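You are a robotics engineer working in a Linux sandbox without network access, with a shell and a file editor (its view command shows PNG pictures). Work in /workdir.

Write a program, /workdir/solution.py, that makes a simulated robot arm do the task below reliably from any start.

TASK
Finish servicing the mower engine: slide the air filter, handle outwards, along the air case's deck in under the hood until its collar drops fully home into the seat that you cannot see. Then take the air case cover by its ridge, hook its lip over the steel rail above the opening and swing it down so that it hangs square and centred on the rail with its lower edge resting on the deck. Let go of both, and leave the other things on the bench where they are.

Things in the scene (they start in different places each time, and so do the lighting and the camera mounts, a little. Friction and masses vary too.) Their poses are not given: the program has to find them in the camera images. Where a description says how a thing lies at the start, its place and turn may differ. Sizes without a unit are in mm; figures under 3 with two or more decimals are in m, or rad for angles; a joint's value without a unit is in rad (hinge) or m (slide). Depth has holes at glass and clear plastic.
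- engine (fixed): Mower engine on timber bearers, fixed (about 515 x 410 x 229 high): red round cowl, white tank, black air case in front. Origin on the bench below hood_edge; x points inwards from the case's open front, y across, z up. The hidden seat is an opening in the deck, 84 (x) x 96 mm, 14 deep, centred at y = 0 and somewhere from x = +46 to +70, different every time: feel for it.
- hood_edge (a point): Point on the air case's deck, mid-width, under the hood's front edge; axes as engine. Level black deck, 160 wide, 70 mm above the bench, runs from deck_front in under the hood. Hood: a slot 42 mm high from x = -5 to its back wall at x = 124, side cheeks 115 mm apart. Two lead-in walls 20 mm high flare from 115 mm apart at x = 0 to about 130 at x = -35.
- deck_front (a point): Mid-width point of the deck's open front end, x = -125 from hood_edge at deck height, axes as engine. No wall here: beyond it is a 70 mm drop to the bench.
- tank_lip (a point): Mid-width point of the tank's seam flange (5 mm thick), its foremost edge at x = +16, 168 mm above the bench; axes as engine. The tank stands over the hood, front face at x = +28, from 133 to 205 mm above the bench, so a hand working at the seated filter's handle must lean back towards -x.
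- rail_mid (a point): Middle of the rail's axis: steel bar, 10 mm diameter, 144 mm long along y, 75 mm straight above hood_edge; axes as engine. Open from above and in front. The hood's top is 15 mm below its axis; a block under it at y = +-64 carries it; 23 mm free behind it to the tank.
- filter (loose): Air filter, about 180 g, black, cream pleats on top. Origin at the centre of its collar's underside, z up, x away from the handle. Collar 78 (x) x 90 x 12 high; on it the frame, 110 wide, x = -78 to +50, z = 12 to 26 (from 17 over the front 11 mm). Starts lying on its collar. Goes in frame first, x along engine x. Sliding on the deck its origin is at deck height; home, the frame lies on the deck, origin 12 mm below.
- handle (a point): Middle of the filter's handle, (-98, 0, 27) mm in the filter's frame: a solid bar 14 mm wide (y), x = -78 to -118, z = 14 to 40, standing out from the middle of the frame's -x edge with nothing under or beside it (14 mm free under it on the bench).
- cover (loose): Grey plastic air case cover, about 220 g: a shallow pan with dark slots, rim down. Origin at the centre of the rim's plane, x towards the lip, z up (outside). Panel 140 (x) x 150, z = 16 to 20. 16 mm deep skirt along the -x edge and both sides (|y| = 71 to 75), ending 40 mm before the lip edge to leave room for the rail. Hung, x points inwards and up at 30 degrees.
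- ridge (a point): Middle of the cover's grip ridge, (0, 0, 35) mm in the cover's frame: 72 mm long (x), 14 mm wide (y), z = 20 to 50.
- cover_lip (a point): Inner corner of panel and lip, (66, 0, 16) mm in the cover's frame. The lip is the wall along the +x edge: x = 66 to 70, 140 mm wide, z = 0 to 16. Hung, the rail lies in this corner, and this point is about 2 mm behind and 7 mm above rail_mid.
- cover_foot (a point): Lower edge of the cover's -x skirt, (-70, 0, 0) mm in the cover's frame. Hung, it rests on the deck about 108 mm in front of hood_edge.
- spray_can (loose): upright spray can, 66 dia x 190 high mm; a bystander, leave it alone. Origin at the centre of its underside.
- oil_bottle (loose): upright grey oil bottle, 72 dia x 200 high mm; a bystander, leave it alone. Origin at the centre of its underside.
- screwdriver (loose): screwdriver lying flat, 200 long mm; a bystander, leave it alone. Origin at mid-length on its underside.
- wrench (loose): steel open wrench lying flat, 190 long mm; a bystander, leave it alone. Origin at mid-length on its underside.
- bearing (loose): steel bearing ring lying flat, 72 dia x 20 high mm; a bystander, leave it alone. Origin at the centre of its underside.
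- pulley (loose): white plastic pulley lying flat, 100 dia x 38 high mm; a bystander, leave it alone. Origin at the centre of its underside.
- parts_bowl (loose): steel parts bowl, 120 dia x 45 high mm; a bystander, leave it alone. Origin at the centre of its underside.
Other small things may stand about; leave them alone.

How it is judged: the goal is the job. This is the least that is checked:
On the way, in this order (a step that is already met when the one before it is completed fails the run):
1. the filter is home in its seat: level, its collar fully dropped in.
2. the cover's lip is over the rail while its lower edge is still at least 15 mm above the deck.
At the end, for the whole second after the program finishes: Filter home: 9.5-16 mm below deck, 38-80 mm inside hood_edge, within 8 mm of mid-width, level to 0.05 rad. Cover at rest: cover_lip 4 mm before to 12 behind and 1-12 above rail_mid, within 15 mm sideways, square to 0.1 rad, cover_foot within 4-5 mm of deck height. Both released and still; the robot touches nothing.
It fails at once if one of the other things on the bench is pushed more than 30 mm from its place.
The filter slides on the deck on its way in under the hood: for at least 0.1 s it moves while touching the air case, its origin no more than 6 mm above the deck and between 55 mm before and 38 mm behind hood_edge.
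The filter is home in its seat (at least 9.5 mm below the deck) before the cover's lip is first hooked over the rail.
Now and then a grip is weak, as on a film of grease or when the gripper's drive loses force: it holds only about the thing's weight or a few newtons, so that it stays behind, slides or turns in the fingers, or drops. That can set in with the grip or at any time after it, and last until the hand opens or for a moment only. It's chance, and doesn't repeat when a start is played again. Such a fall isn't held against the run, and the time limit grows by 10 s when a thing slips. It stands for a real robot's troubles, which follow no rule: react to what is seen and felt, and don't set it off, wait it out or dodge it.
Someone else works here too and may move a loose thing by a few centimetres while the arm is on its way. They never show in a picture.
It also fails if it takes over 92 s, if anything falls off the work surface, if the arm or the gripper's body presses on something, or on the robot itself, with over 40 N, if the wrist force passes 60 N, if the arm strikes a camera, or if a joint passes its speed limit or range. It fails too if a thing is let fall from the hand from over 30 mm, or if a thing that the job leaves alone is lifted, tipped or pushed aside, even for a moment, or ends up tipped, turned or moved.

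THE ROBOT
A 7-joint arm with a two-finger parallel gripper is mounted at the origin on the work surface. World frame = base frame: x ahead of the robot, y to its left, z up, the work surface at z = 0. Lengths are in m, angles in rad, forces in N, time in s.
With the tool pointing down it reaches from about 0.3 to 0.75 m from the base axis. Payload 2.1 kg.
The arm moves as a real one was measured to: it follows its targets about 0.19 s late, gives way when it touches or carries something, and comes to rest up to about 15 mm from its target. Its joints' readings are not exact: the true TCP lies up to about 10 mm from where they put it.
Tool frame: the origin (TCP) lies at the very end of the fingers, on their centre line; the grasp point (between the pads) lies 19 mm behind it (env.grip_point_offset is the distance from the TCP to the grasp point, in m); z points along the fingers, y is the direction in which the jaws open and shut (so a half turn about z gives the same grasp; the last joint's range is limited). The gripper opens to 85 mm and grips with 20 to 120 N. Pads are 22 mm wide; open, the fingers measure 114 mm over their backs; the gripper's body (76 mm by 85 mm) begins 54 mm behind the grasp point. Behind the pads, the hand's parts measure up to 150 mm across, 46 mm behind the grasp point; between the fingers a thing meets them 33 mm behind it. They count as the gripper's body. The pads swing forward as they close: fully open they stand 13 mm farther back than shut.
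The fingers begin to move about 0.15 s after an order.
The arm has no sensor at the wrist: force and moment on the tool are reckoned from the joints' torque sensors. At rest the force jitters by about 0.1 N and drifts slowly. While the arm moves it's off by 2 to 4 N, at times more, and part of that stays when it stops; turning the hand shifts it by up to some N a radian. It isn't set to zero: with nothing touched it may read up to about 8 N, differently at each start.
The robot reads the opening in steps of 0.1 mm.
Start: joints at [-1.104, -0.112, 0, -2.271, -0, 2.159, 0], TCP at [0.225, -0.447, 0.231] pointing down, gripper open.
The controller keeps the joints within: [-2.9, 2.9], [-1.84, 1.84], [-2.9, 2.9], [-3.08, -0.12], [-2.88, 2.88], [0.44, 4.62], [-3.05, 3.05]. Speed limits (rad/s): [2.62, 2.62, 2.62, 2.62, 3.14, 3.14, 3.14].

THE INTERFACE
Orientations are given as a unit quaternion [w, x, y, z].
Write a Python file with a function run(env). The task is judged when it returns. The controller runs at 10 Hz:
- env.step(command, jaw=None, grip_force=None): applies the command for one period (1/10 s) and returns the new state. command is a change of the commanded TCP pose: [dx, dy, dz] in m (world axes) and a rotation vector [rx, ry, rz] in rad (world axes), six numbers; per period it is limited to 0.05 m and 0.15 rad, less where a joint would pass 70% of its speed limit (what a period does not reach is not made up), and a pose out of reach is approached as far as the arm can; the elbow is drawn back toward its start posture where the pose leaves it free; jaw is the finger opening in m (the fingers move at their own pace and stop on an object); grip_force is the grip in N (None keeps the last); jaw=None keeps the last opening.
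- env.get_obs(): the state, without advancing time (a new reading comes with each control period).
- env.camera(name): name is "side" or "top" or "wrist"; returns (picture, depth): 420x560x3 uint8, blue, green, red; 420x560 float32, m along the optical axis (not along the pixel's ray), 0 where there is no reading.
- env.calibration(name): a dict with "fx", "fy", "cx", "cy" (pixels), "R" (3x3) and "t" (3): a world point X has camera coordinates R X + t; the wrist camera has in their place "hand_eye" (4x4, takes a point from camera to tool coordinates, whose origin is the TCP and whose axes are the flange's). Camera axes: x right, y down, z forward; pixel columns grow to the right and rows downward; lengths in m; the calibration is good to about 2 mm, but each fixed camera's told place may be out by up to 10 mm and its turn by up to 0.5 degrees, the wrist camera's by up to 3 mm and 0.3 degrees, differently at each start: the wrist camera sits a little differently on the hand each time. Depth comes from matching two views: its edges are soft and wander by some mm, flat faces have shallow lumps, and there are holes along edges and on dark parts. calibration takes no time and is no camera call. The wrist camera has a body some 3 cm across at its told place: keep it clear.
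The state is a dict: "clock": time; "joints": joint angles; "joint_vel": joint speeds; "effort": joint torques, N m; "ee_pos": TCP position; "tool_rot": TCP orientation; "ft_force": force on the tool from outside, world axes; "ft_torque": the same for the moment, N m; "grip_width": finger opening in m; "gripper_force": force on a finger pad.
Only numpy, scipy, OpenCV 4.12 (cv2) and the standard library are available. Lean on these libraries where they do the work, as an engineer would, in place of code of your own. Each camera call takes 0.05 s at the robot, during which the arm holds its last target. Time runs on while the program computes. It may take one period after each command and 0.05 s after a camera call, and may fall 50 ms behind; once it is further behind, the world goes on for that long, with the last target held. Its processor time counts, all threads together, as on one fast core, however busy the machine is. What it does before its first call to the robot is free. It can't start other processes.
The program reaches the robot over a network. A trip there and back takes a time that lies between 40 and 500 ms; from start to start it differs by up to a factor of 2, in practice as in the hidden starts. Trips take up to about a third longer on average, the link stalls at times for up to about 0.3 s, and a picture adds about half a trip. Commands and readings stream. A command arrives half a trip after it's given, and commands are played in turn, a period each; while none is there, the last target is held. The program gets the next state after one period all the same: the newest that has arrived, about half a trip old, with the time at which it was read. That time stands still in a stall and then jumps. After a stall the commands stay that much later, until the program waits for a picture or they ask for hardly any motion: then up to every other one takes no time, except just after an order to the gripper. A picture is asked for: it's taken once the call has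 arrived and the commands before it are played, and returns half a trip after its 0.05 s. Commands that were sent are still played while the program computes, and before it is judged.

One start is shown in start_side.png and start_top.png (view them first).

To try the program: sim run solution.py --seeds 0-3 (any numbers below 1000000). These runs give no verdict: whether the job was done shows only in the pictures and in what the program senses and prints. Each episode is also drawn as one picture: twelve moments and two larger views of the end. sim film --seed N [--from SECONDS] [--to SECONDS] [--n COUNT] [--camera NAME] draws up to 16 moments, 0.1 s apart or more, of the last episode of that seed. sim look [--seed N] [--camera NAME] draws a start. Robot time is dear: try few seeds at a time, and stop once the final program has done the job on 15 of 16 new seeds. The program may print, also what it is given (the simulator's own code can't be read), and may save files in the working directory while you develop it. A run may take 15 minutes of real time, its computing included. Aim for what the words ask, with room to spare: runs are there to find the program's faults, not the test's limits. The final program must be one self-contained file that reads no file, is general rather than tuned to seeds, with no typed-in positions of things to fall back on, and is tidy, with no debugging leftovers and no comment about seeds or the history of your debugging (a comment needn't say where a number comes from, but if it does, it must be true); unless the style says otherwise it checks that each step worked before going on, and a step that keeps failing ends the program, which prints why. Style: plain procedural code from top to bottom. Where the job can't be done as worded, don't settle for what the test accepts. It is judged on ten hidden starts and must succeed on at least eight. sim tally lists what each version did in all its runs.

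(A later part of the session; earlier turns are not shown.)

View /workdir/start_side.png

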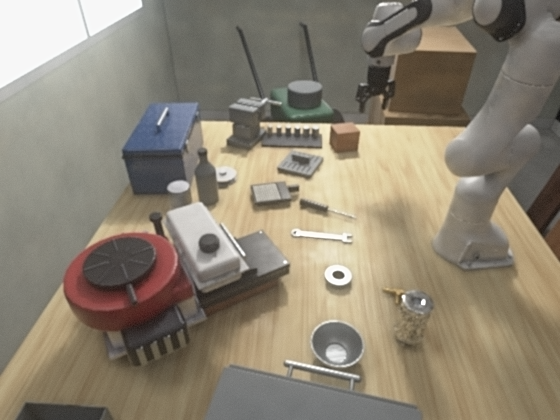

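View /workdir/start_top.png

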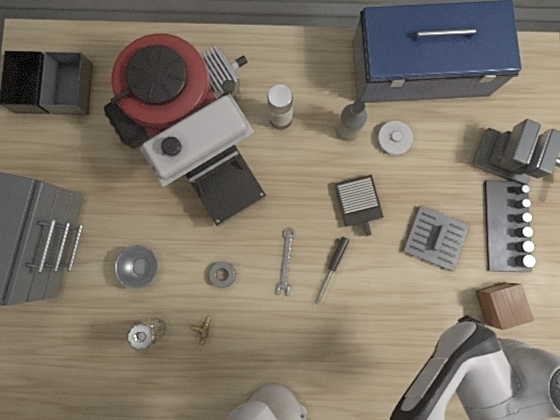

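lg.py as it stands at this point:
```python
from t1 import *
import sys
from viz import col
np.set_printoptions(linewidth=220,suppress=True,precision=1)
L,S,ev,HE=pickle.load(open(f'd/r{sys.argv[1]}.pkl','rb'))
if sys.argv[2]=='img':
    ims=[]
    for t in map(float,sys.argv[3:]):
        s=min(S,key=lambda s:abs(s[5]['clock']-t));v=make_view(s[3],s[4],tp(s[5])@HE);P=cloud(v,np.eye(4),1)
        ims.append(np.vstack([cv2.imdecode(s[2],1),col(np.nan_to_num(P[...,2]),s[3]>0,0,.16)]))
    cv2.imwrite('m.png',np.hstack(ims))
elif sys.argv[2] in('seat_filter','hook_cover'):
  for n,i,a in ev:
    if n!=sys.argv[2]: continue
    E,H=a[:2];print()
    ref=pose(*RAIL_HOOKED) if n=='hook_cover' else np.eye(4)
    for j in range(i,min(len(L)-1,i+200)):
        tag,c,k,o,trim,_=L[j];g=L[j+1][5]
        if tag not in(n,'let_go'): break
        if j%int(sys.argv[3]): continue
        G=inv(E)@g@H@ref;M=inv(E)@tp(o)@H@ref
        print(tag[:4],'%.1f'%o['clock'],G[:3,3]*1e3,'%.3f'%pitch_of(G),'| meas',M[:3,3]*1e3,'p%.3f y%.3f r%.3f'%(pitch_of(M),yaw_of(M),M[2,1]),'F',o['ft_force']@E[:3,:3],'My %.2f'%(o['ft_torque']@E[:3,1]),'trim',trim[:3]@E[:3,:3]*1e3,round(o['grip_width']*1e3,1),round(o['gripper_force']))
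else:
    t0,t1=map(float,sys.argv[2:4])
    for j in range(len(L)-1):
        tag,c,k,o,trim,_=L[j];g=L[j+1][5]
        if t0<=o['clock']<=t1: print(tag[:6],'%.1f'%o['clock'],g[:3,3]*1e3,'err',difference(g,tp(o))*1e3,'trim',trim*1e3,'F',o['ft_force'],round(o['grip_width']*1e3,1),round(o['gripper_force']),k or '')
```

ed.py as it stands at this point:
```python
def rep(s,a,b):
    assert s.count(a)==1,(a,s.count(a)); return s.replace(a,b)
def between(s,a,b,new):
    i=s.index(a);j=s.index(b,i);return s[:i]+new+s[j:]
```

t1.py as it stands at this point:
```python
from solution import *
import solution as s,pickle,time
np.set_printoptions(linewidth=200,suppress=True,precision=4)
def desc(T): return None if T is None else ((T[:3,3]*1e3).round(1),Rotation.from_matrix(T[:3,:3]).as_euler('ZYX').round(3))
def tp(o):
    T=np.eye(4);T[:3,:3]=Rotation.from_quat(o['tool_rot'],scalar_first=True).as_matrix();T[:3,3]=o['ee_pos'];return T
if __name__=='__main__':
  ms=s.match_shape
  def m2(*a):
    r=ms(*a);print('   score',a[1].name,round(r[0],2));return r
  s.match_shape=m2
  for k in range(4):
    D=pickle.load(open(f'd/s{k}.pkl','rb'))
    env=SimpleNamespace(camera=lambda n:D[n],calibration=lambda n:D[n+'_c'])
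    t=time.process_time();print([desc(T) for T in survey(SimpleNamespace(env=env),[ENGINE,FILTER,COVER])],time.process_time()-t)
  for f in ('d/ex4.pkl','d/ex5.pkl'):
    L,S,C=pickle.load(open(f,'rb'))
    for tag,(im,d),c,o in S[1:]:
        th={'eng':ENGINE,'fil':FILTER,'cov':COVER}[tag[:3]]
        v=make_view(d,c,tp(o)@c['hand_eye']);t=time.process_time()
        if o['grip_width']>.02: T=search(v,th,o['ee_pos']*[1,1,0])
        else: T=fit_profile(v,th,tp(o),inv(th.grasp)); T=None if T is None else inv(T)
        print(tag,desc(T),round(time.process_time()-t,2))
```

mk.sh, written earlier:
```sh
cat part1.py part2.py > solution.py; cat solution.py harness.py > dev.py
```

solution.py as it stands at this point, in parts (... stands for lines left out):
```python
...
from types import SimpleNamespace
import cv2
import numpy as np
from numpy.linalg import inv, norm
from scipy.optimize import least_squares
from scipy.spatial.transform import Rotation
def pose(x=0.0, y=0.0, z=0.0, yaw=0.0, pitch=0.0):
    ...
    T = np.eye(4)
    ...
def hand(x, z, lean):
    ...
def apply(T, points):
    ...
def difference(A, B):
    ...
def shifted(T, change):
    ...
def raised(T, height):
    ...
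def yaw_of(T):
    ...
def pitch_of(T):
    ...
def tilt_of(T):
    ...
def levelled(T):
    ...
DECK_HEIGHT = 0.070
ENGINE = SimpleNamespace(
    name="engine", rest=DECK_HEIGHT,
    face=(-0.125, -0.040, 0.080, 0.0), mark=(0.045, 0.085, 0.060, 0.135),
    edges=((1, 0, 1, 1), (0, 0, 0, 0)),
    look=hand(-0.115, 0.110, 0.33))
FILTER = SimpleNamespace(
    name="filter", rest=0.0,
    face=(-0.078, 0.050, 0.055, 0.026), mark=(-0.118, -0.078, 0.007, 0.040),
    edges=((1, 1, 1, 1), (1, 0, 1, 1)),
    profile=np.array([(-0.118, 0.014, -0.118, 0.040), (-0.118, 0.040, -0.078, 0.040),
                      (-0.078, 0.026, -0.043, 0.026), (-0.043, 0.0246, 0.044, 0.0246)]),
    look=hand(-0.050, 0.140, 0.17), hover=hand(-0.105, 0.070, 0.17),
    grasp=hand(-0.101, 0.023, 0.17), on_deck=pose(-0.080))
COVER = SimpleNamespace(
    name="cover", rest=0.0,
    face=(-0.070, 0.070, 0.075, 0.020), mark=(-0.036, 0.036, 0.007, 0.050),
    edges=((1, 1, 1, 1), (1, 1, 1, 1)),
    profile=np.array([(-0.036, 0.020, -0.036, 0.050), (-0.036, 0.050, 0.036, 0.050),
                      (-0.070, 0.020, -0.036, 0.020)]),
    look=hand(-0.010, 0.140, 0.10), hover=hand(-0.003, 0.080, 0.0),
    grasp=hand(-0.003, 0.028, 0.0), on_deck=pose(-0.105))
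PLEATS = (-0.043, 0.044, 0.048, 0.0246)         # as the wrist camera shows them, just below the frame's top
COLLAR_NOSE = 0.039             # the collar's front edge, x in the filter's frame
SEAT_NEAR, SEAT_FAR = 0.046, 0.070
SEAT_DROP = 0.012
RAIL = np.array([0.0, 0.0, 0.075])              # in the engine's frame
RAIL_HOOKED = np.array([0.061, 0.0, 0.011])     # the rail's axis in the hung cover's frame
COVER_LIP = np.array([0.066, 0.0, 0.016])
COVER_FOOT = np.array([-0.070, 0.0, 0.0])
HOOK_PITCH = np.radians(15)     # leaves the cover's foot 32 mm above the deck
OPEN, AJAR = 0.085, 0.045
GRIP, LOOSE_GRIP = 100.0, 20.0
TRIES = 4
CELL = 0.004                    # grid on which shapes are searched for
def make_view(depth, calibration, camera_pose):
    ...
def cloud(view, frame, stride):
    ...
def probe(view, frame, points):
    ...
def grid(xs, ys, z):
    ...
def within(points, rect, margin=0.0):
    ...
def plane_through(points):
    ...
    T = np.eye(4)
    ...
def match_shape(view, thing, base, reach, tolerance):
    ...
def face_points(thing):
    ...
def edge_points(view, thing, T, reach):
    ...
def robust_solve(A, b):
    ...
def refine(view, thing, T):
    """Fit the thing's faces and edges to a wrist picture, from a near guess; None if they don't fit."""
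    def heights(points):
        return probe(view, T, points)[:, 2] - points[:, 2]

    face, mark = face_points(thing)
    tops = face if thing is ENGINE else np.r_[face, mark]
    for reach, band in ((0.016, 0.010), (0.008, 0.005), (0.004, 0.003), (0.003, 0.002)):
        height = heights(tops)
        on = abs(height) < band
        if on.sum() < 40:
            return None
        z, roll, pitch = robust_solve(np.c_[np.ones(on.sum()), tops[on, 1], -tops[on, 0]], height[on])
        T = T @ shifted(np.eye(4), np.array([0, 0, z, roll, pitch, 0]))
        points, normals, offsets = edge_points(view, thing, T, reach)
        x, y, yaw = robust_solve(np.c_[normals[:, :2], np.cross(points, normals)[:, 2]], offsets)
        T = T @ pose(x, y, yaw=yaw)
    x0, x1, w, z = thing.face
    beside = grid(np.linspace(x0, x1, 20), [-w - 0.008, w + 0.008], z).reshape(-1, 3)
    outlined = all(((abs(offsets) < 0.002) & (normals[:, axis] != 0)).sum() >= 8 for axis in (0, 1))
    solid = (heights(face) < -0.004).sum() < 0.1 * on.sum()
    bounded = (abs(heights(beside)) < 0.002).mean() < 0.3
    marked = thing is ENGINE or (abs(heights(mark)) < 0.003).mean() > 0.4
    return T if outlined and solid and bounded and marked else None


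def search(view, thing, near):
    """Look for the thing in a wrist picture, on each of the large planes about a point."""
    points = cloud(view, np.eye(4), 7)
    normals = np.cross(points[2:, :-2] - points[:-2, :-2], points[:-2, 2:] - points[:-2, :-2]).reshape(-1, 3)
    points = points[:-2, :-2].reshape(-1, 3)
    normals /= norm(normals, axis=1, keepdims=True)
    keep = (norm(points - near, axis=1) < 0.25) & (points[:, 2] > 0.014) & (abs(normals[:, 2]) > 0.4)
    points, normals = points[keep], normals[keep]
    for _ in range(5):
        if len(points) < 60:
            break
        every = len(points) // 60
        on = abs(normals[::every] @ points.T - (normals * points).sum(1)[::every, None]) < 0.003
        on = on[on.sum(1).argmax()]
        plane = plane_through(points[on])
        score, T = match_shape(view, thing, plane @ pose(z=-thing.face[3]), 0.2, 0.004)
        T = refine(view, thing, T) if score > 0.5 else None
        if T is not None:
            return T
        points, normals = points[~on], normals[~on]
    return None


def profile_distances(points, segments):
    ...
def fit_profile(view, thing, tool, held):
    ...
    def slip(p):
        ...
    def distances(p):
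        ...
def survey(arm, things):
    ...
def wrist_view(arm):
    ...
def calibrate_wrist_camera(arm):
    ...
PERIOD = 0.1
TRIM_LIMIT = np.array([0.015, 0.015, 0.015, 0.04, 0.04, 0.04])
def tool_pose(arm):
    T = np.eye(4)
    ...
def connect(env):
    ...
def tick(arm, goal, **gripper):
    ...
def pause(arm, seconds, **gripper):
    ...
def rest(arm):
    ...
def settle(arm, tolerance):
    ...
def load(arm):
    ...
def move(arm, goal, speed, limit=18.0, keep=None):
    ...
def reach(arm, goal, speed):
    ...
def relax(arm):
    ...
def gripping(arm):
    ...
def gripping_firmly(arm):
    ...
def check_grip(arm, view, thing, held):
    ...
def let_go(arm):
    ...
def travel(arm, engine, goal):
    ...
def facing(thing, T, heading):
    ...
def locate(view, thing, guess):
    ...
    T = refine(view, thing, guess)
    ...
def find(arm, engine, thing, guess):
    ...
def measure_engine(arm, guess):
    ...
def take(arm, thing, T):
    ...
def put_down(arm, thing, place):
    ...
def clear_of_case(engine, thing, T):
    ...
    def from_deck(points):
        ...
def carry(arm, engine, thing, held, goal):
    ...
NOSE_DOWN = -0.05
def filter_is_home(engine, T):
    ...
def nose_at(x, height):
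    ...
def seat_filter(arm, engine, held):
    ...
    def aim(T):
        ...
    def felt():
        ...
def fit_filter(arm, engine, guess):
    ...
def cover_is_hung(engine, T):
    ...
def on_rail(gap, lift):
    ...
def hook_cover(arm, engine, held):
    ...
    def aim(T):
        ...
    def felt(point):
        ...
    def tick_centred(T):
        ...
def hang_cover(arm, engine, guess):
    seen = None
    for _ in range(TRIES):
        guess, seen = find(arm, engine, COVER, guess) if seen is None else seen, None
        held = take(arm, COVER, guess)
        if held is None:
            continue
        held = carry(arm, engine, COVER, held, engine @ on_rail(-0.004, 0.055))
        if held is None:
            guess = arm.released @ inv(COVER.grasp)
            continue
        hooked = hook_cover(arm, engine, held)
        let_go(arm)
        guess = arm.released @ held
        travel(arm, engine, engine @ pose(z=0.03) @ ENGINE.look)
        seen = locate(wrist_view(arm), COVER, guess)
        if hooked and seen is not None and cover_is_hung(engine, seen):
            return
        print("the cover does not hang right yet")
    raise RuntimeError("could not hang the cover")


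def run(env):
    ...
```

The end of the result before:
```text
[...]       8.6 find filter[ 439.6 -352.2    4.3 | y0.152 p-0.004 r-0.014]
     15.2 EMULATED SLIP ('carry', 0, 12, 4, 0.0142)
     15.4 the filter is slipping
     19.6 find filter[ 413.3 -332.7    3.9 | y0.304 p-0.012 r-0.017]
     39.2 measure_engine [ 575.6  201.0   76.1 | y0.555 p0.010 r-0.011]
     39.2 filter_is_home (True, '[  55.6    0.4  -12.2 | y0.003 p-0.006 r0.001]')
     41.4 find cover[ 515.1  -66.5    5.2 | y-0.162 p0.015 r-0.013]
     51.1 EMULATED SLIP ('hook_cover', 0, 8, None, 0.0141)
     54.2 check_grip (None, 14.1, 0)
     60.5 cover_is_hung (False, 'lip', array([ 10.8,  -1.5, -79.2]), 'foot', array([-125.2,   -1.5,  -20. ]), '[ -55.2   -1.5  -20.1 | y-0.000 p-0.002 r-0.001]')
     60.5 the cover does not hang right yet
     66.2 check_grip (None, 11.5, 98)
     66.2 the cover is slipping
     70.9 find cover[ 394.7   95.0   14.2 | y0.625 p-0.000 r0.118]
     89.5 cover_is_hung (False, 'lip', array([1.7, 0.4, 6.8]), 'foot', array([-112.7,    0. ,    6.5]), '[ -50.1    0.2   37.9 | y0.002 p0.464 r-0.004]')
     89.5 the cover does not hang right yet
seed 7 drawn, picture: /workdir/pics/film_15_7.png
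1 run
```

```bash
cd /workdir; sim film --seed 7 --from 50 --to 72 --n 16 --camera side; python3 lg.py 14 img 54.2 60.5 70.9 89.5; python3 lg.py 13 13.5 20 | cut -c1-32,112-200 | awk 'NR%2'; python3 lg.py 14 hook_cover 3
```

View /workdir/m.png

View /workdir/pics/film_15_7.png

```text
picture: /workdir/pics/part_0_7.png
carry 13.5 [ 367.1 -288.   130.9.5 -3. ] 11.2 101 
carry 13.7 [ 377.5 -247.9  130.84.  -0.5 -2.4] 11.2 101 
carry 13.9 [ 388.6 -204.9  130.64.7 -0.1 -3.5] 11.2 101 
carry 14.1 [ 397.6 -170.7  130.54.4  1.3 -2. ] 11.2 101 
put_do 14.3 [ 399.3 -164.   130.-6.1  3.1 -0.2] 13.9 11 
put_do 14.5 [ 392.8 -189.   130.-4.5  2.  -1. ] 13.9 4 
put_do 14.6 [ 382.8 -228.1  130..] F [-4.   3.7 -0.4] 13.9 4 
put_do 14.9 [ 372.  -270.1  130.-3.1  2.4 -1.3] 13.9 3 
put_do 15.1 [ 363.3 -303.6  130..] F [-2.9  4.8 -1.2] 13.9 3 
put_do 15.3 [ 359.8 -317.2  130.-2.4  2.4 -1. ] 13.9 3 
put_do 15.5 [ 359.8 -317.2  129.-4.2  2.5  0.7] 13.9 3 
put_do 15.7 [ 359.8 -317.2  122.5.1 -0.1] 13.9 3 
put_do 15.9 [ 359.8 -317.2  109.-2.5  4.6  0.1] 13.9 3 
put_do 16.1 [ 359.8 -317.2   93.-4.3  2.1  3.4] 13.9 6 
put_do 16.3 [ 359.8 -317.2   75.-4.9  1.7  2.5] 13.9 5 
put_do 16.5 [ 359.8 -317.2   58.-3.2  2.4  0.8] 13.9 5 
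put_do 16.7 [ 359.8 -317.2   44.-3.1  0.4  1.8] 13.9 5 
put_do 16.9 [ 359.8 -317.2   33.-3.9  1.9  0.7] 13.9 5 
put_do 17.1 [ 359.8 -317.2   30.-2.9  1.8  0.9] 13.9 5 
put_do 17.3 [ 359.8 -317.2   30.-4.8  2.9 -0.2] 13.9 6 
put_do 17.5 [ 359.8 -317.2   30.-3.2  2.8  0.9] 13.9 6 
put_do 17.7 [ 359.8 -317.2   30.-4.3  2.9 -0.6] 13.9 6 
let_go 17.9 [ 356.  -314.    30..4] 13.9 6 
let_go 18.1 [ 354.6 -312.8   30.. ] 13.9 6 {'jaw': 0.045}
let_go 18.3 [ 354.6 -312.8   30..4] 13.9 6 {'jaw': 0.045}
let_go 18.5 [ 354.6 -312.8   30..1] 27.3 0 {'jaw': 0.045}
let_go 18.7 [ 353.1 -313.1   40.. ] 45.0 0 
let_go 18.9 [ 349.9 -313.6   60..5] 45.0 0 
let_go 19.1 [ 347.3 -314.1   77..8] 45.0 0 
let_go 19.3 [ 346.9 -314.2   80..5] 45.0 0 {'jaw': 0.085}
find 19.5 [ 346.9 -314.2  100.1]] 45.0 0 
find 19.7 [ 346.9 -314.2  120. ]] 58.2 0 
find 19.9 [ 367.3 -311.3  140.5]] 84.7 0 

hook 50.4 [-17.4   0.  126.1] 0.260 | meas [-29.4  -1.  119.3] p0.234 y-0.020 r-0.003 F [-2.8 -0.9 -2.3] My 0.78 trim [0. 0. 0.] 11.8 99
hook 50.7 [-10.4   0.  116.1] 0.261 | meas [-27.6  -0.4 117.1] p0.235 y-0.010 r-0.005 F [-3.1  0.3 -2.1] My 0.82 trim [0. 0. 0.] 11.8 99
hook 51.0 [ -2.    0.  104.2] 0.262 | meas [-21.3   0.2 107.5] p0.238 y-0.008 r-0.004 F [-3.5  0.6 -1.6] My 0.82 trim [0. 0. 0.] 11.8 99
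hook 51.3 [  0.3   0.  101. ] 0.262 | meas [-13.4   0.7  95.4] p0.238 y-0.006 r-0.001 F [-3.9 -0.8 -1.2] My 0.83 trim [0. 0. 0.] 11.8 99
hook 51.6 [  0.3   0.  101. ] 0.262 | meas [-7.4 -0.4 96.2] p0.245 y-0.006 r-0.002 F [-2.4 -0.5 -0. ] My 0.62 trim [0. 0. 0.] 14.1 0
hook 51.9 [  0.3   0.  101. ] 0.262 | meas [-6.  -0.8 97.8] p0.248 y-0.006 r-0.002 F [-2.3  0.2  0.8] My 0.54 trim [6.3 0.4 2.3] 14.1 0
hook 52.2 [  0.3   0.  101. ] 0.262 | meas [ -2.4  -0.5 101.1] p0.257 y-0.003 r-0.004 F [-3.2 -0.9 -1. ] My 0.79 trim [6.3 0.4 2.3] 14.1 0
hook 52.5 [  0.5   0.  100.3] 0.262 | meas [ -1.3  -0.3 101.9] p0.259 y-0.002 r-0.004 F [-4.2 -0.   0. ] My 0.79 trim [6.3 0.4 2.3] 14.1 0
hook 52.8 [ 2.7  0.  92. ] 0.262 | meas [ -0.9  -0.4 100.9] p0.260 y-0.002 r-0.004 F [-3.7 -0.3 -0.5] My 0.81 trim [6.3 0.4 2.3] 14.1 0
hook 53.1 [ 5.9  0.  80. ] 0.262 | meas [ 1.1 -0.1 93. ] p0.261 y-0.002 r-0.004 F [-2.5  0.1  0.8] My 0.58 trim [6.3 0.4 2.3] 14.1 0
hook 53.4 [ 8.1  0.  71.7] 0.262 | meas [ 3.7  0.3 80.2] p0.260 y-0.002 r-0.002 F [-2.7  0.9  1.1] My 0.59 trim [6.3 0.4 2.3] 14.1 0
hook 53.7 [ 8.3  0.  71. ] 0.262 | meas [ 6.   0.3 72.4] p0.259 y-0.002 r-0.002 F [-5.   0.3  2. ] My 0.71 trim [6.3 0.4 2.3] 14.1 0
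hook 54.0 [ 8.3  0.  71. ] 0.262 | meas [ 7.   0.  71.8] p0.259 y-0.002 r-0.002 F [-4.1  0.6  1.9] My 0.67 trim [6.3 0.4 2.3] 14.1 0
hook 54.5 [ 2.   0.  71.4] 0.262 | meas [ 7.1 -0.3 72. ] p0.260 y-0.002 r-0.002 F [-4.1  0.8  1.3] My 0.70 trim [6.3 0.4 2.3] 14.1 0
hook 54.8 [-3.8  0.  69.8] 0.262 | meas [ 6.6 -1.6 71.9] p0.260 y-0.002 r-0.001 F [-4.3  1.4  0.5] My 0.79 trim [6.3 0.7 2.3] 14.1 0
hook 55.1 [-9.6  0.  68.3] 0.262 | meas [ 2.9 -1.6 68.1] p0.256 y-0.002 r0.001 F [-2.1  0.2 -0.8] My 0.65 trim [6.3 1.4 2.3] 14.1 0
hook 55.4 [-13.5   0.   67.3] 0.262 | meas [-0.7 -1.3 64.5] p0.255 y-0.002 r0.002 F [-0.6 -1.2  0.4] My 0.41 trim [6.3 1.8 2.3] 14.1 0
hook 55.6 [-13.5   0.   67.3] 0.262 | meas [-4.6 -0.9 63.3] p0.254 y-0.002 r0.002 F [-0.3  0.1  0.8] My 0.36 trim [6.3 1.8 2.3] 14.1 0
hook 56.0 [-13.5   0.   67.2] 0.274 | meas [-5.  -0.7 63.9] p0.255 y-0.002 r0.001 F [-0.7 -0.6 -0.2] My 0.47 trim [6.3 2.  2.3] 14.1 0
hook 56.3 [-13.6   0.   66.8] 0.309 | meas [-3.9 -0.5 64.4] p0.270 y-0.003 r0.003 F [-2.6 -0.6  0.1] My 0.65 trim [6.3 2.3 2.3] 14.1 0
hook 56.6 [-13.7   0.   66.5] 0.345 | meas [-4.1  0.2 63.3] p0.304 y-0.004 r0.005 F [-2.5  0.5  0.8] My 0.62 trim [6.3 2.3 2.3] 14.1 0
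hook 56.9 [-13.8   0.   66.2] 0.381 | meas [-4.4  0.6 63.2] p0.338 y-0.004 r0.008 F [-2.7  0.6  0.4] My 0.71 trim [6.3 2.  2.3] 14.1 0
hook 57.2 [-13.9   0.   65.9] 0.416 | meas [-5.2  0.5 64.1] p0.378 y-0.006 r0.011 F [-1.5  0.   1.5] My 0.54 trim [6.3 1.6 2.3] 14.1 0
hook 57.5 [-13.9   0.   65.8] 0.428 | meas [-6.3 -0.1 65.6] p0.409 y-0.008 r0.014 F [-1.1 -0.2 -0.7] My 0.70 trim [6.3 1.4 2.3] 14.1 0
hook 57.8 [-7.8  1.8 68.9] 0.442 | meas [-7.6 -0.3 66.3] p0.428 y-0.005 r0.014 F [-0.5  0.2  0.2] My 0.63 trim [6.3 1.4 2.3] 14.1 0
let_ 58.1 [-7.6 -0.3 66.3] 0.428 | meas [-7.5 -0.2 66.5] p0.428 y-0.005 r0.014 F [-1.  -0.   0.3] My 0.67 trim [0. 0. 0.] 14.1 0
let_ 58.4 [-7.6 -0.3 66.3] 0.428 | meas [-7.5 -0.2 66.5] p0.428 y-0.005 r0.014 F [-1.2  0.1  0.3] My 0.68 trim [0. 0. 0.] 24.9 0
let_ 58.7 [-8.8 -0.4 68.8] 0.428 | meas [-7.5 -0.2 66.5] p0.428 y-0.005 r0.014 F [-1.2 -0.1  0.2] My 0.68 trim [0. 0. 0.] 45.0 0
let_ 59.0 [-20.2  -0.7  93.9] 0.428 | meas [-7.2 -1.3 67.5] p0.429 y-0.000 r0.009 F [-2.2  1.2  0.5] My 0.71 trim [0. 0. 0.] 45.0 0
let_ 59.3 [-28.4  -1.  111.8] 0.428 | meas [-10.2  -2.8  87.9] p0.431 y0.005 r0.006 F [-3.7 -1.1 -0.1] My 0.91 trim [0. 0. 0.] 45.0 0

hook 79.0 [-13.2   0.  120.4] 0.262 | meas [-28.6  -1.5 117.2] p0.237 y0.019 r-0.009 F [-3.3 -0.6 -2.9] My 0.88 trim [0. 0. 0.] 11.7 98
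hook 79.3 [ -4.4   0.  107.8] 0.262 | meas [-24.7  -0.9 111.9] p0.239 y0.019 r-0.009 F [-3.4 -0.3 -2.1] My 0.83 trim [0. 0. 0.] 11.7 98
hook 79.6 [  0.3   0.  101. ] 0.262 | meas [-16.8  -0.4  99.3] p0.239 y0.019 r-0.008 F [-2.5  0.4 -1.8] My 0.71 trim [0. 0. 0.] 11.7 98
hook 79.9 [  0.3   0.  101. ] 0.262 | meas [-11.6  -0.4  91.6] p0.236 y0.020 r-0.007 F [-1.2 -0.8 -2.4] My 0.61 trim [0. 0. 0.] 11.7 98
hook 80.2 [  0.3   0.  101. ] 0.262 | meas [-10.3  -0.5  92. ] p0.237 y0.020 r-0.008 F [-1.3 -0.1 -1.4] My 0.58 trim [10.8  1.7  7.4] 11.7 98
hook 80.5 [  0.3   0.  101. ] 0.262 | meas [-2.   0.1 99.9] p0.258 y0.004 r-0.002 F [-4.7 -2.  -3.9] My 1.14 trim [10.8  1.7  7.4] 11.7 98
hook 80.8 [  0.5   0.  100.3] 0.262 | meas [  0.4   0.6 102. ] p0.262 y0.001 r-0.001 F [-4.  -1.8 -3.6] My 1.05 trim [10.8  1.7  7.4] 11.7 98
hook 81.1 [ 2.7  0.  92. ] 0.262 | meas [  0.6   0.6 100.5] p0.262 y0.000 r-0.000 F [-3.3 -1.3 -2.6] My 0.94 trim [10.8  1.7  7.4] 11.7 98
hook 81.4 [ 5.9  0.  80. ] 0.262 | meas [ 2.7  0.9 92.4] p0.263 y-0.002 r0.001 F [-1.9 -0.  -2. ] My 0.73 trim [10.8  1.7  7.4] 11.7 98
hook 81.7 [ 8.1  0.  71.7] 0.262 | meas [ 4.9  1.1 80.8] p0.262 y-0.005 r0.002 F [-1.7  0.3 -2.4] My 0.70 trim [10.8  1.7  7.4] 11.7 98
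hook 82.0 [ 8.3  0.  71. ] 0.262 | meas [ 7.9  0.3 76.7] p0.267 y-0.007 r0.001 F [-4.1 -0.8  1.4] My 0.84 trim [10.8  1.7  7.4] 11.7 98
hook 82.3 [ 8.3  0.  71. ] 0.262 | meas [ 8.2  0.2 76.9] p0.267 y-0.008 r0.001 F [-4.4 -0.8  1.1] My 0.89 trim [10.8  1.7  7.4] 11.7 98
hook 82.8 [ 2.2  0.  71.3] 0.259 | meas [ 8.2  0.2 76.9] p0.267 y-0.008 r0.001 F [-4.3 -0.6  0.9] My 0.85 trim [10.8  1.4  7.4] 11.7 98
hook 83.1 [-3.6  0.  69.8] 0.259 | meas [ 8.1 -0.4 76.9] p0.268 y-0.010 r0.002 F [-3.5 -1.2  1.2] My 0.61 trim [10.8  1.2  7.4] 11.7 98
hook 83.4 [-9.4  0.  68.2] 0.259 | meas [ 7.5 -1.5 76.4] p0.270 y-0.014 r0.003 F [-4.2  0.9  3.5] My 0.46 trim [10.8  1.3  7.4] 11.7 98
hook 83.7 [-15.2   0.   66.7] 0.259 | meas [ 5.8 -2.5 75.9] p0.274 y-0.020 r0.003 F [-3.  -0.6  4.1] My 0.16 trim [10.8  1.7  7.4] 11.7 98
hook 84.0 [-19.1   0.   65.6] 0.259 | meas [ 0.7 -3.3 74.6] p0.276 y-0.025 r0.003 F [-0.6 -1.1  1.3] My -0.26 trim [10.8  2.1  7.4] 11.7 98
hook 84.3 [-19.1   0.   65.6] 0.259 | meas [ 0.6 -3.2 74.4] p0.281 y-0.022 r0.000 F [-1.  -1.2  2.7] My -0.32 trim [10.8  2.1  7.4] 11.7 98
hook 84.5 [-18.9   0.   65.3] 0.276 | meas [ 0.6 -3.2 74.4] p0.282 y-0.022 r0.000 F [-0.7 -1.3  2.5] My -0.31 trim [10.8  2.7  7.4] 11.7 98
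hook 84.9 [-18.4   0.   64.3] 0.327 | meas [ 0.7 -3.  74.4] p0.304 y-0.024 r0.002 F [-1.9 -1.6  2.3] My 0.04 trim [10.8  3.6  7.4] 11.7 98
hook 85.2 [-17.9   0.   63.4] 0.377 | meas [ 0.9 -2.3 74.7] p0.356 y-0.026 r0.005 F [-0.7 -2.   3.7] My -0.17 trim [10.8  4.2  7.4] 11.7 98
hook 85.5 [-17.3   0.   62.5] 0.427 | meas [ 0.4  0.1 75.6] p0.408 y-0.023 r0.008 F [ 1.7 -1.5  1.4] My -0.36 trim [10.8  4.3  7.4] 11.7 98
hook 85.8 [-16.7   0.   61.6] 0.478 | meas [ 0.2  1.  76.1] p0.462 y-0.024 r0.013 F [ 2.1 -1.7  0. ] My -0.33 trim [10.8  3.4  7.4] 11.7 98
hook 86.1 [-16.5   0.   61.3] 0.494 | meas [-2.6  0.9 80.8] p0.521 y-0.024 r0.013 F [0.  0.5 4.7] My -0.03 trim [10.8  3.1  7.4] 11.7 99
hook 86.4 [-6.1  1.8 70.4] 0.519 | meas [-3.5  1.  81.8] p0.532 y-0.020 r0.013 F [-1.2  0.   5.9] My 0.07 trim [10.8  3.1  7.4] 11.7 99
let_ 86.7 [-3.5  1.  81.8] 0.532 | meas [-3.4  1.  81.9] p0.532 y-0.020 r0.013 F [-1.9  0.1  4.8] My 0.37 trim [0. 0. 0.] 11.7 99
let_ 87.0 [-3.5  1.  81.8] 0.532 | meas [-3.4  1.  81.9] p0.532 y-0.020 r0.013 F [-2.8 -0.3  0.3] My 0.90 trim [0. 0. 0.] 18.8 0
let_ 87.2 [-4.8  1.  84.3] 0.532 | meas [-3.4  1.  81.9] p0.532 y-0.020 r0.013 F [-3.1  0.1 -0.2] My 0.95 trim [0. 0. 0.] 45.0 0
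let_ 87.6 [-18.4   0.9 108.2] 0.532 | meas [-3.3  0.9 81.9] p0.532 y-0.019 r0.012 F [-3.4  0.  -0.7] My 1.02 trim [0. 0. 0.] 45.0 0
let_ 87.9 [-28.2   0.8 125.3] 0.532 | meas [-4.9 -2.6 93.1] p0.529 y-0.008 r-0.003 F [-1.5 -1.5 -0.6] My 0.83 trim [0. 0. 0.] 45.0 0
```

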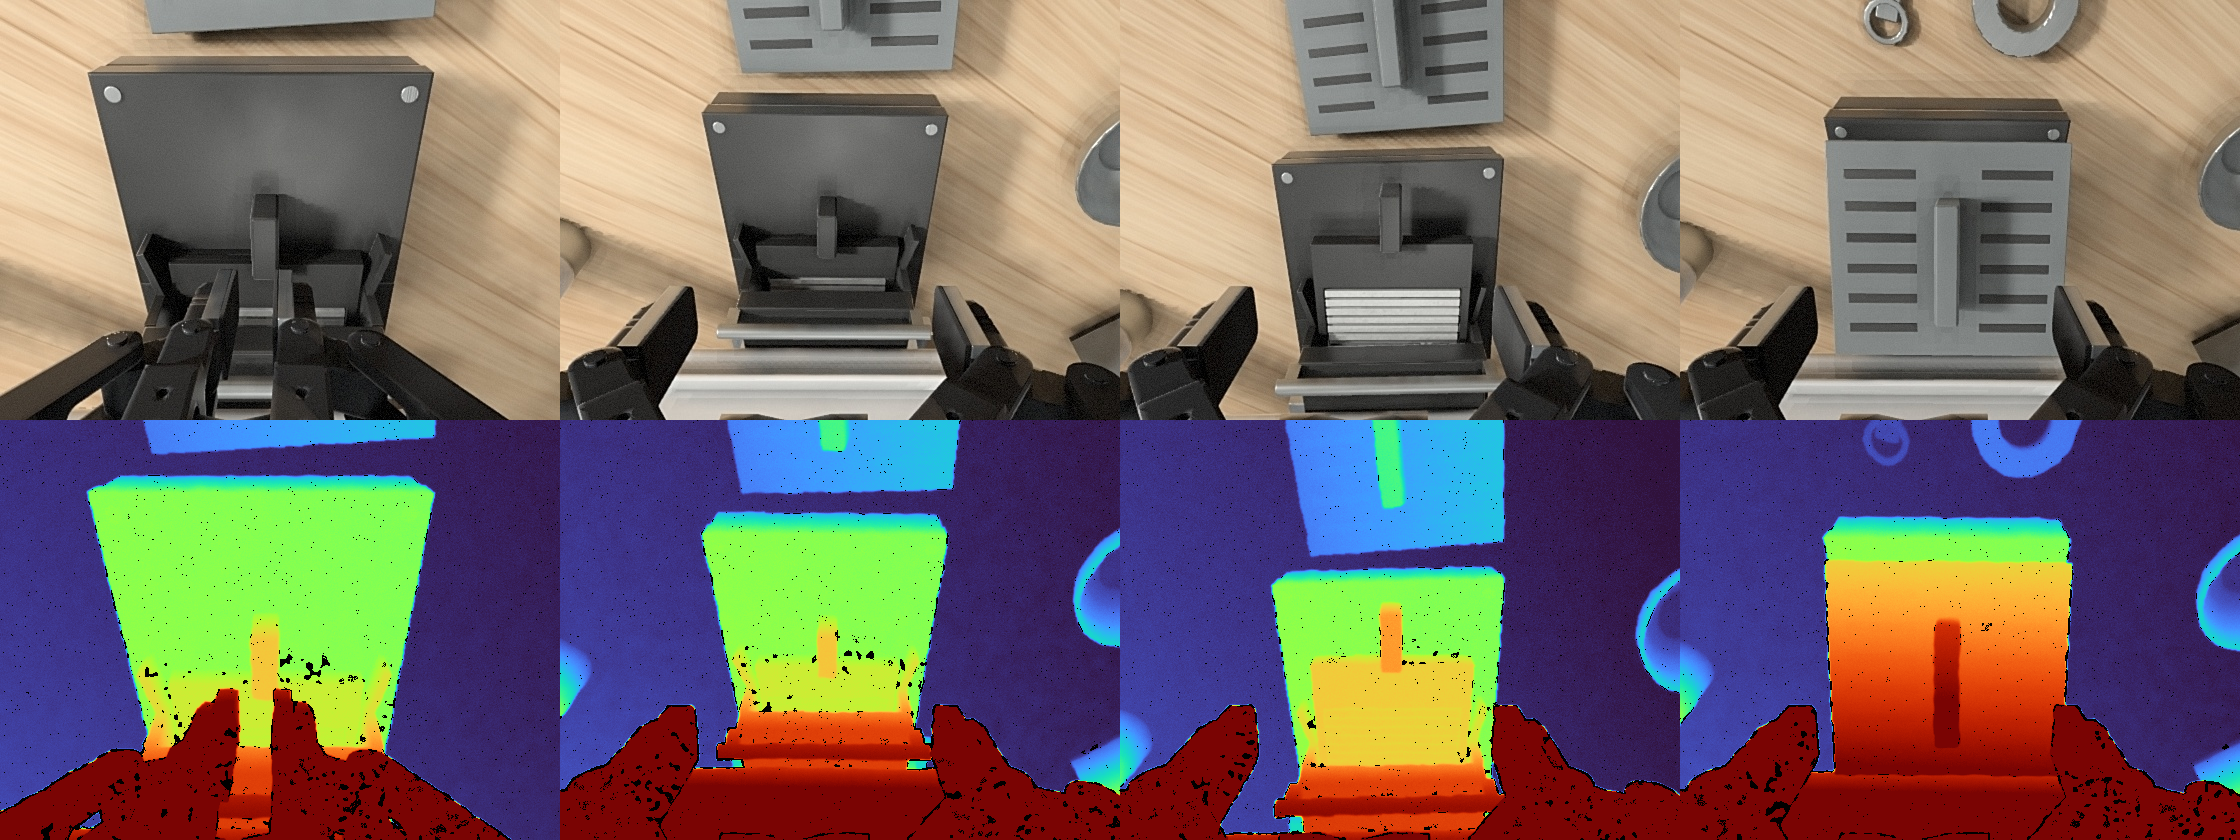

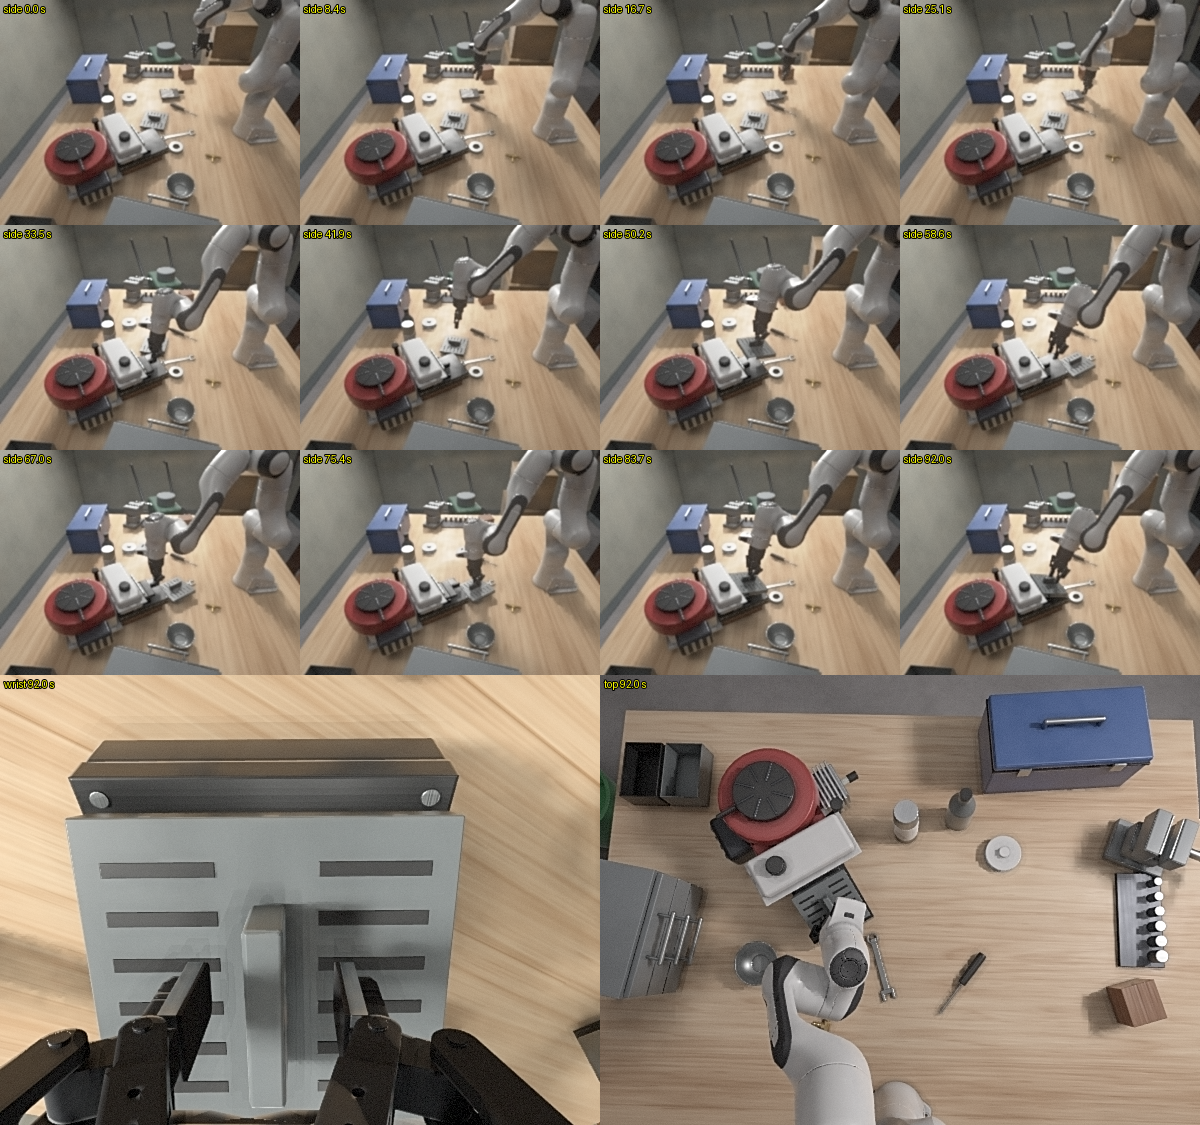

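```bash
cd /workdir; python3 - <<'E'
from ed import *
s=open('part1.py').read()
s=between(s,"    outlined = all(","def search",'''    fits = abs(offsets) < 0.002
    outlined = all((fits & (normals[:, axis] != 0)).sum() >= 8 for axis in (0, 1)) and fits.mean() > 0.75
    bounded = (abs(heights(beside)) < 0.002).mean() < 0.3
    solid = all((height < -0.004).sum() < 0.15 * (abs(height) < 0.003).sum()
                for height in map(heights, [face] if thing is ENGINE else [face, mark]))
    return T if outlined and bounded and solid else None


''')
open('part1.py','w').write(s)
s=open('part2.py').read()
s=rep(s,"engine @ on_rail(-0.004, 0.055)","engine @ on_rail(0.007, 0.055)")
open('part2.py','w').write(s)
E
sh mk.sh; cat > t2.py <<'E'
import sys,re
src=open('solution.py').read().replace("    return T if outlined and","    global M;M=(round(fits.mean(),2),[(int((h<-.004).sum()),int((abs(h)<.003).sum())) for h in map(heights,[face,mark])],round((abs(heights(beside)) < 0.002).mean(),2))\n    return T if outlined and")
exec(src)
import pickle
from t1 import desc,tp
for f in sys.argv[1:]:
    L,S,ev,HE=pickle.load(open(f'd/r{f}.pkl','rb'));g=None
    for s in S:
        if s[1]!='wrist' or s[5]['grip_width']<.08 or s[5]['clock']<2: continue
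        v=make_view(s[3],s[4],tp(s[5])@HE);out=[]
        for th in(FILTER,COVER):
            T=search(v,th,s[5]['ee_pos']*[1,1,0]+[0,0,.03])
            if T is not None: out.append(f'{th.name} {(T[:3,3]*1e3).round()} {M}')
        print(f,round(s[5]['clock'],1),s[0],out)
E
python3 -W ignore t2.py 8 9 12 13 14 | sed 's/np.float64//g'
```

```text
8 4.9 measure_engine []
8 6.9 find ['filter [601. -56.   6.] ((0.99), [(0, 643), (0, 51)], (0.0))']
8 8.8 take ['filter [602. -52.   7.] ((0.94), [(0, 636), (0, 51)], (0.0))']
8 20.7 find ['filter [592. -57.   5.] ((0.92), [(0, 643), (0, 51)], (0.0))']
8 22.9 take ['filter [590. -55.   5.] ((0.97), [(0, 637), (0, 51)], (0.0))']
8 35.3 find ['filter [627. -50.   6.] ((0.97), [(0, 628), (0, 50)], (0.0))']
8 37.5 take ['filter [627. -46.   7.] ((1.0), [(0, 293), (0, 51)], (0.0))']
9 4.9 measure_engine []
9 7.5 find ['filter [ 527. -355.    5.] ((0.95), [(0, 636), (0, 51)], (0.0))']
9 9.1 take ['filter [ 528. -354.    5.] ((0.94), [(0, 635), (0, 51)], (0.0))']
9 26.8 measure_engine ['filter [728. 255.  64.] ((1.0), [(0, 234), (0, 51)], (0.02))']
9 28.5 find ['cover [580. -38.   4.] ((0.9), [(0, 860), (0, 99)], (0.0))']
9 30.2 take ['cover [581. -39.   4.] ((0.97), [(0, 835), (0, 99)], (0.0))']
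9 47.6  ['cover [631. 202. 110.] ((0.93), [(0, 864), (0, 99)], (0.0))']
12 5.3 measure_engine []
12 7.4 find ['filter [602. -58.   6.] ((0.95), [(1, 632), (0, 51)], (0.0))']
12 9.3 take ['filter [602. -53.   7.] ((0.99), [(0, 525), (0, 51)], (0.0))']
12 26.8 measure_engine ['filter [614.  99.  50.] ((0.98), [(0, 486), (0, 36)], (0.28))']
12 29.4 find ['cover [ 534. -411.    6.] ((0.97), [(0, 868), (0, 99)], (0.0))']
12 30.9 take ['cover [ 535. -410.    7.] ((0.97), [(0, 842), (0, 99)], (0.0))']
12 38.4 find ['cover [ 536. -422.    7.] ((0.89), [(0, 874), (0, 98)], (0.0))']
12 40.4 take ['cover [ 538. -419.    7.] ((0.97), [(0, 845), (0, 98)], (0.0))']
12 58.8  ['cover [653.  94. 111.] ((0.96), [(0, 875), (0, 98)], (0.0))']
13 4.9 measure_engine []
13 7.2 find ['filter [ 457. -307.    6.] ((0.96), [(0, 636), (0, 51)], (0.0))']
13 8.9 take ['filter [ 458. -304.    6.] ((1.0), [(0, 532), (0, 51)], (0.0))']
13 21.1 find ['filter [ 454. -305.    6.] ((0.95), [(0, 638), (0, 50)], (0.0))']
13 22.8 take ['filter [ 456. -302.    6.] ((1.0), [(0, 533), (0, 50)], (0.0))']
13 40.6 measure_engine []
13 43.4 find ['cover [ 573. -141.    7.] ((0.92), [(0, 865), (0, 99)], (0.0))']
13 45.3 take ['cover [ 574. -139.    7.] ((0.98), [(0, 842), (0, 99)], (0.0))']
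13 58.1 find ['cover [535. -43.   5.] ((0.97), [(0, 770), (0, 99)], (0.0))']
13 60.4 take ['cover [536. -40.   6.] ((0.94), [(0, 841), (0, 99)], (0.0))']
13 77.5  ['cover [656.  79. 112.] ((0.92), [(0, 867), (0, 98)], (0.0))']
14 5.8 measure_engine []
14 8.6 find ['filter [ 440. -352.    4.] ((0.95), [(0, 636), (0, 50)], (0.0))']
14 10.2 take ['filter [ 440. -351.    4.] ((1.0), [(0, 529), (0, 51)], (0.0))']
14 19.5 find ['filter [ 413. -333.    4.] ((0.97), [(0, 637), (0, 51)], (0.0))', 'cover [508. -71.  -1.] ((0.85), [(0, 681), (0, 99)], (0.0))']
14 21.8 take ['filter [ 416. -328.    4.] ((1.0), [(0, 510), (0, 51)], (0.0))']
14 39.2 measure_engine ['filter [525. 141.  51.] ((0.98), [(0, 510), (0, 39)], (0.28))']
14 41.4 find ['cover [515. -66.   5.] ((0.92), [(0, 865), (0, 99)], (0.0))']
14 43.3 take ['cover [515. -65.   5.] ((0.98), [(0, 841), (0, 99)], (0.0))']
14 60.5  ['filter [622. 228.  64.] ((0.98), [(0, 239), (0, 51)], (0.02))']
14 62.5 take ['filter [623. 228.  64.] ((1.0), [(0, 203), (0, 50)], (0.0))']
14 70.8 find ['filter [580. 199.  76.] ((0.97), [(0, 435), (0, 51)], (0.0))', 'cover [395.  95.  14.] ((0.98), [(0, 538), (0, 72)], (0.0))']
14 72.9 take ['cover [393.  97.  14.] ((0.95), [(0, 835), (0, 98)], (0.0))']
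14 89.5  ['cover [532. 175. 113.] ((0.93), [(0, 863), (0, 99)], (0.0))']
14 90.7 take ['cover [532. 177. 114.] ((0.99), [(0, 834), (0, 99)], (0.0))']
```

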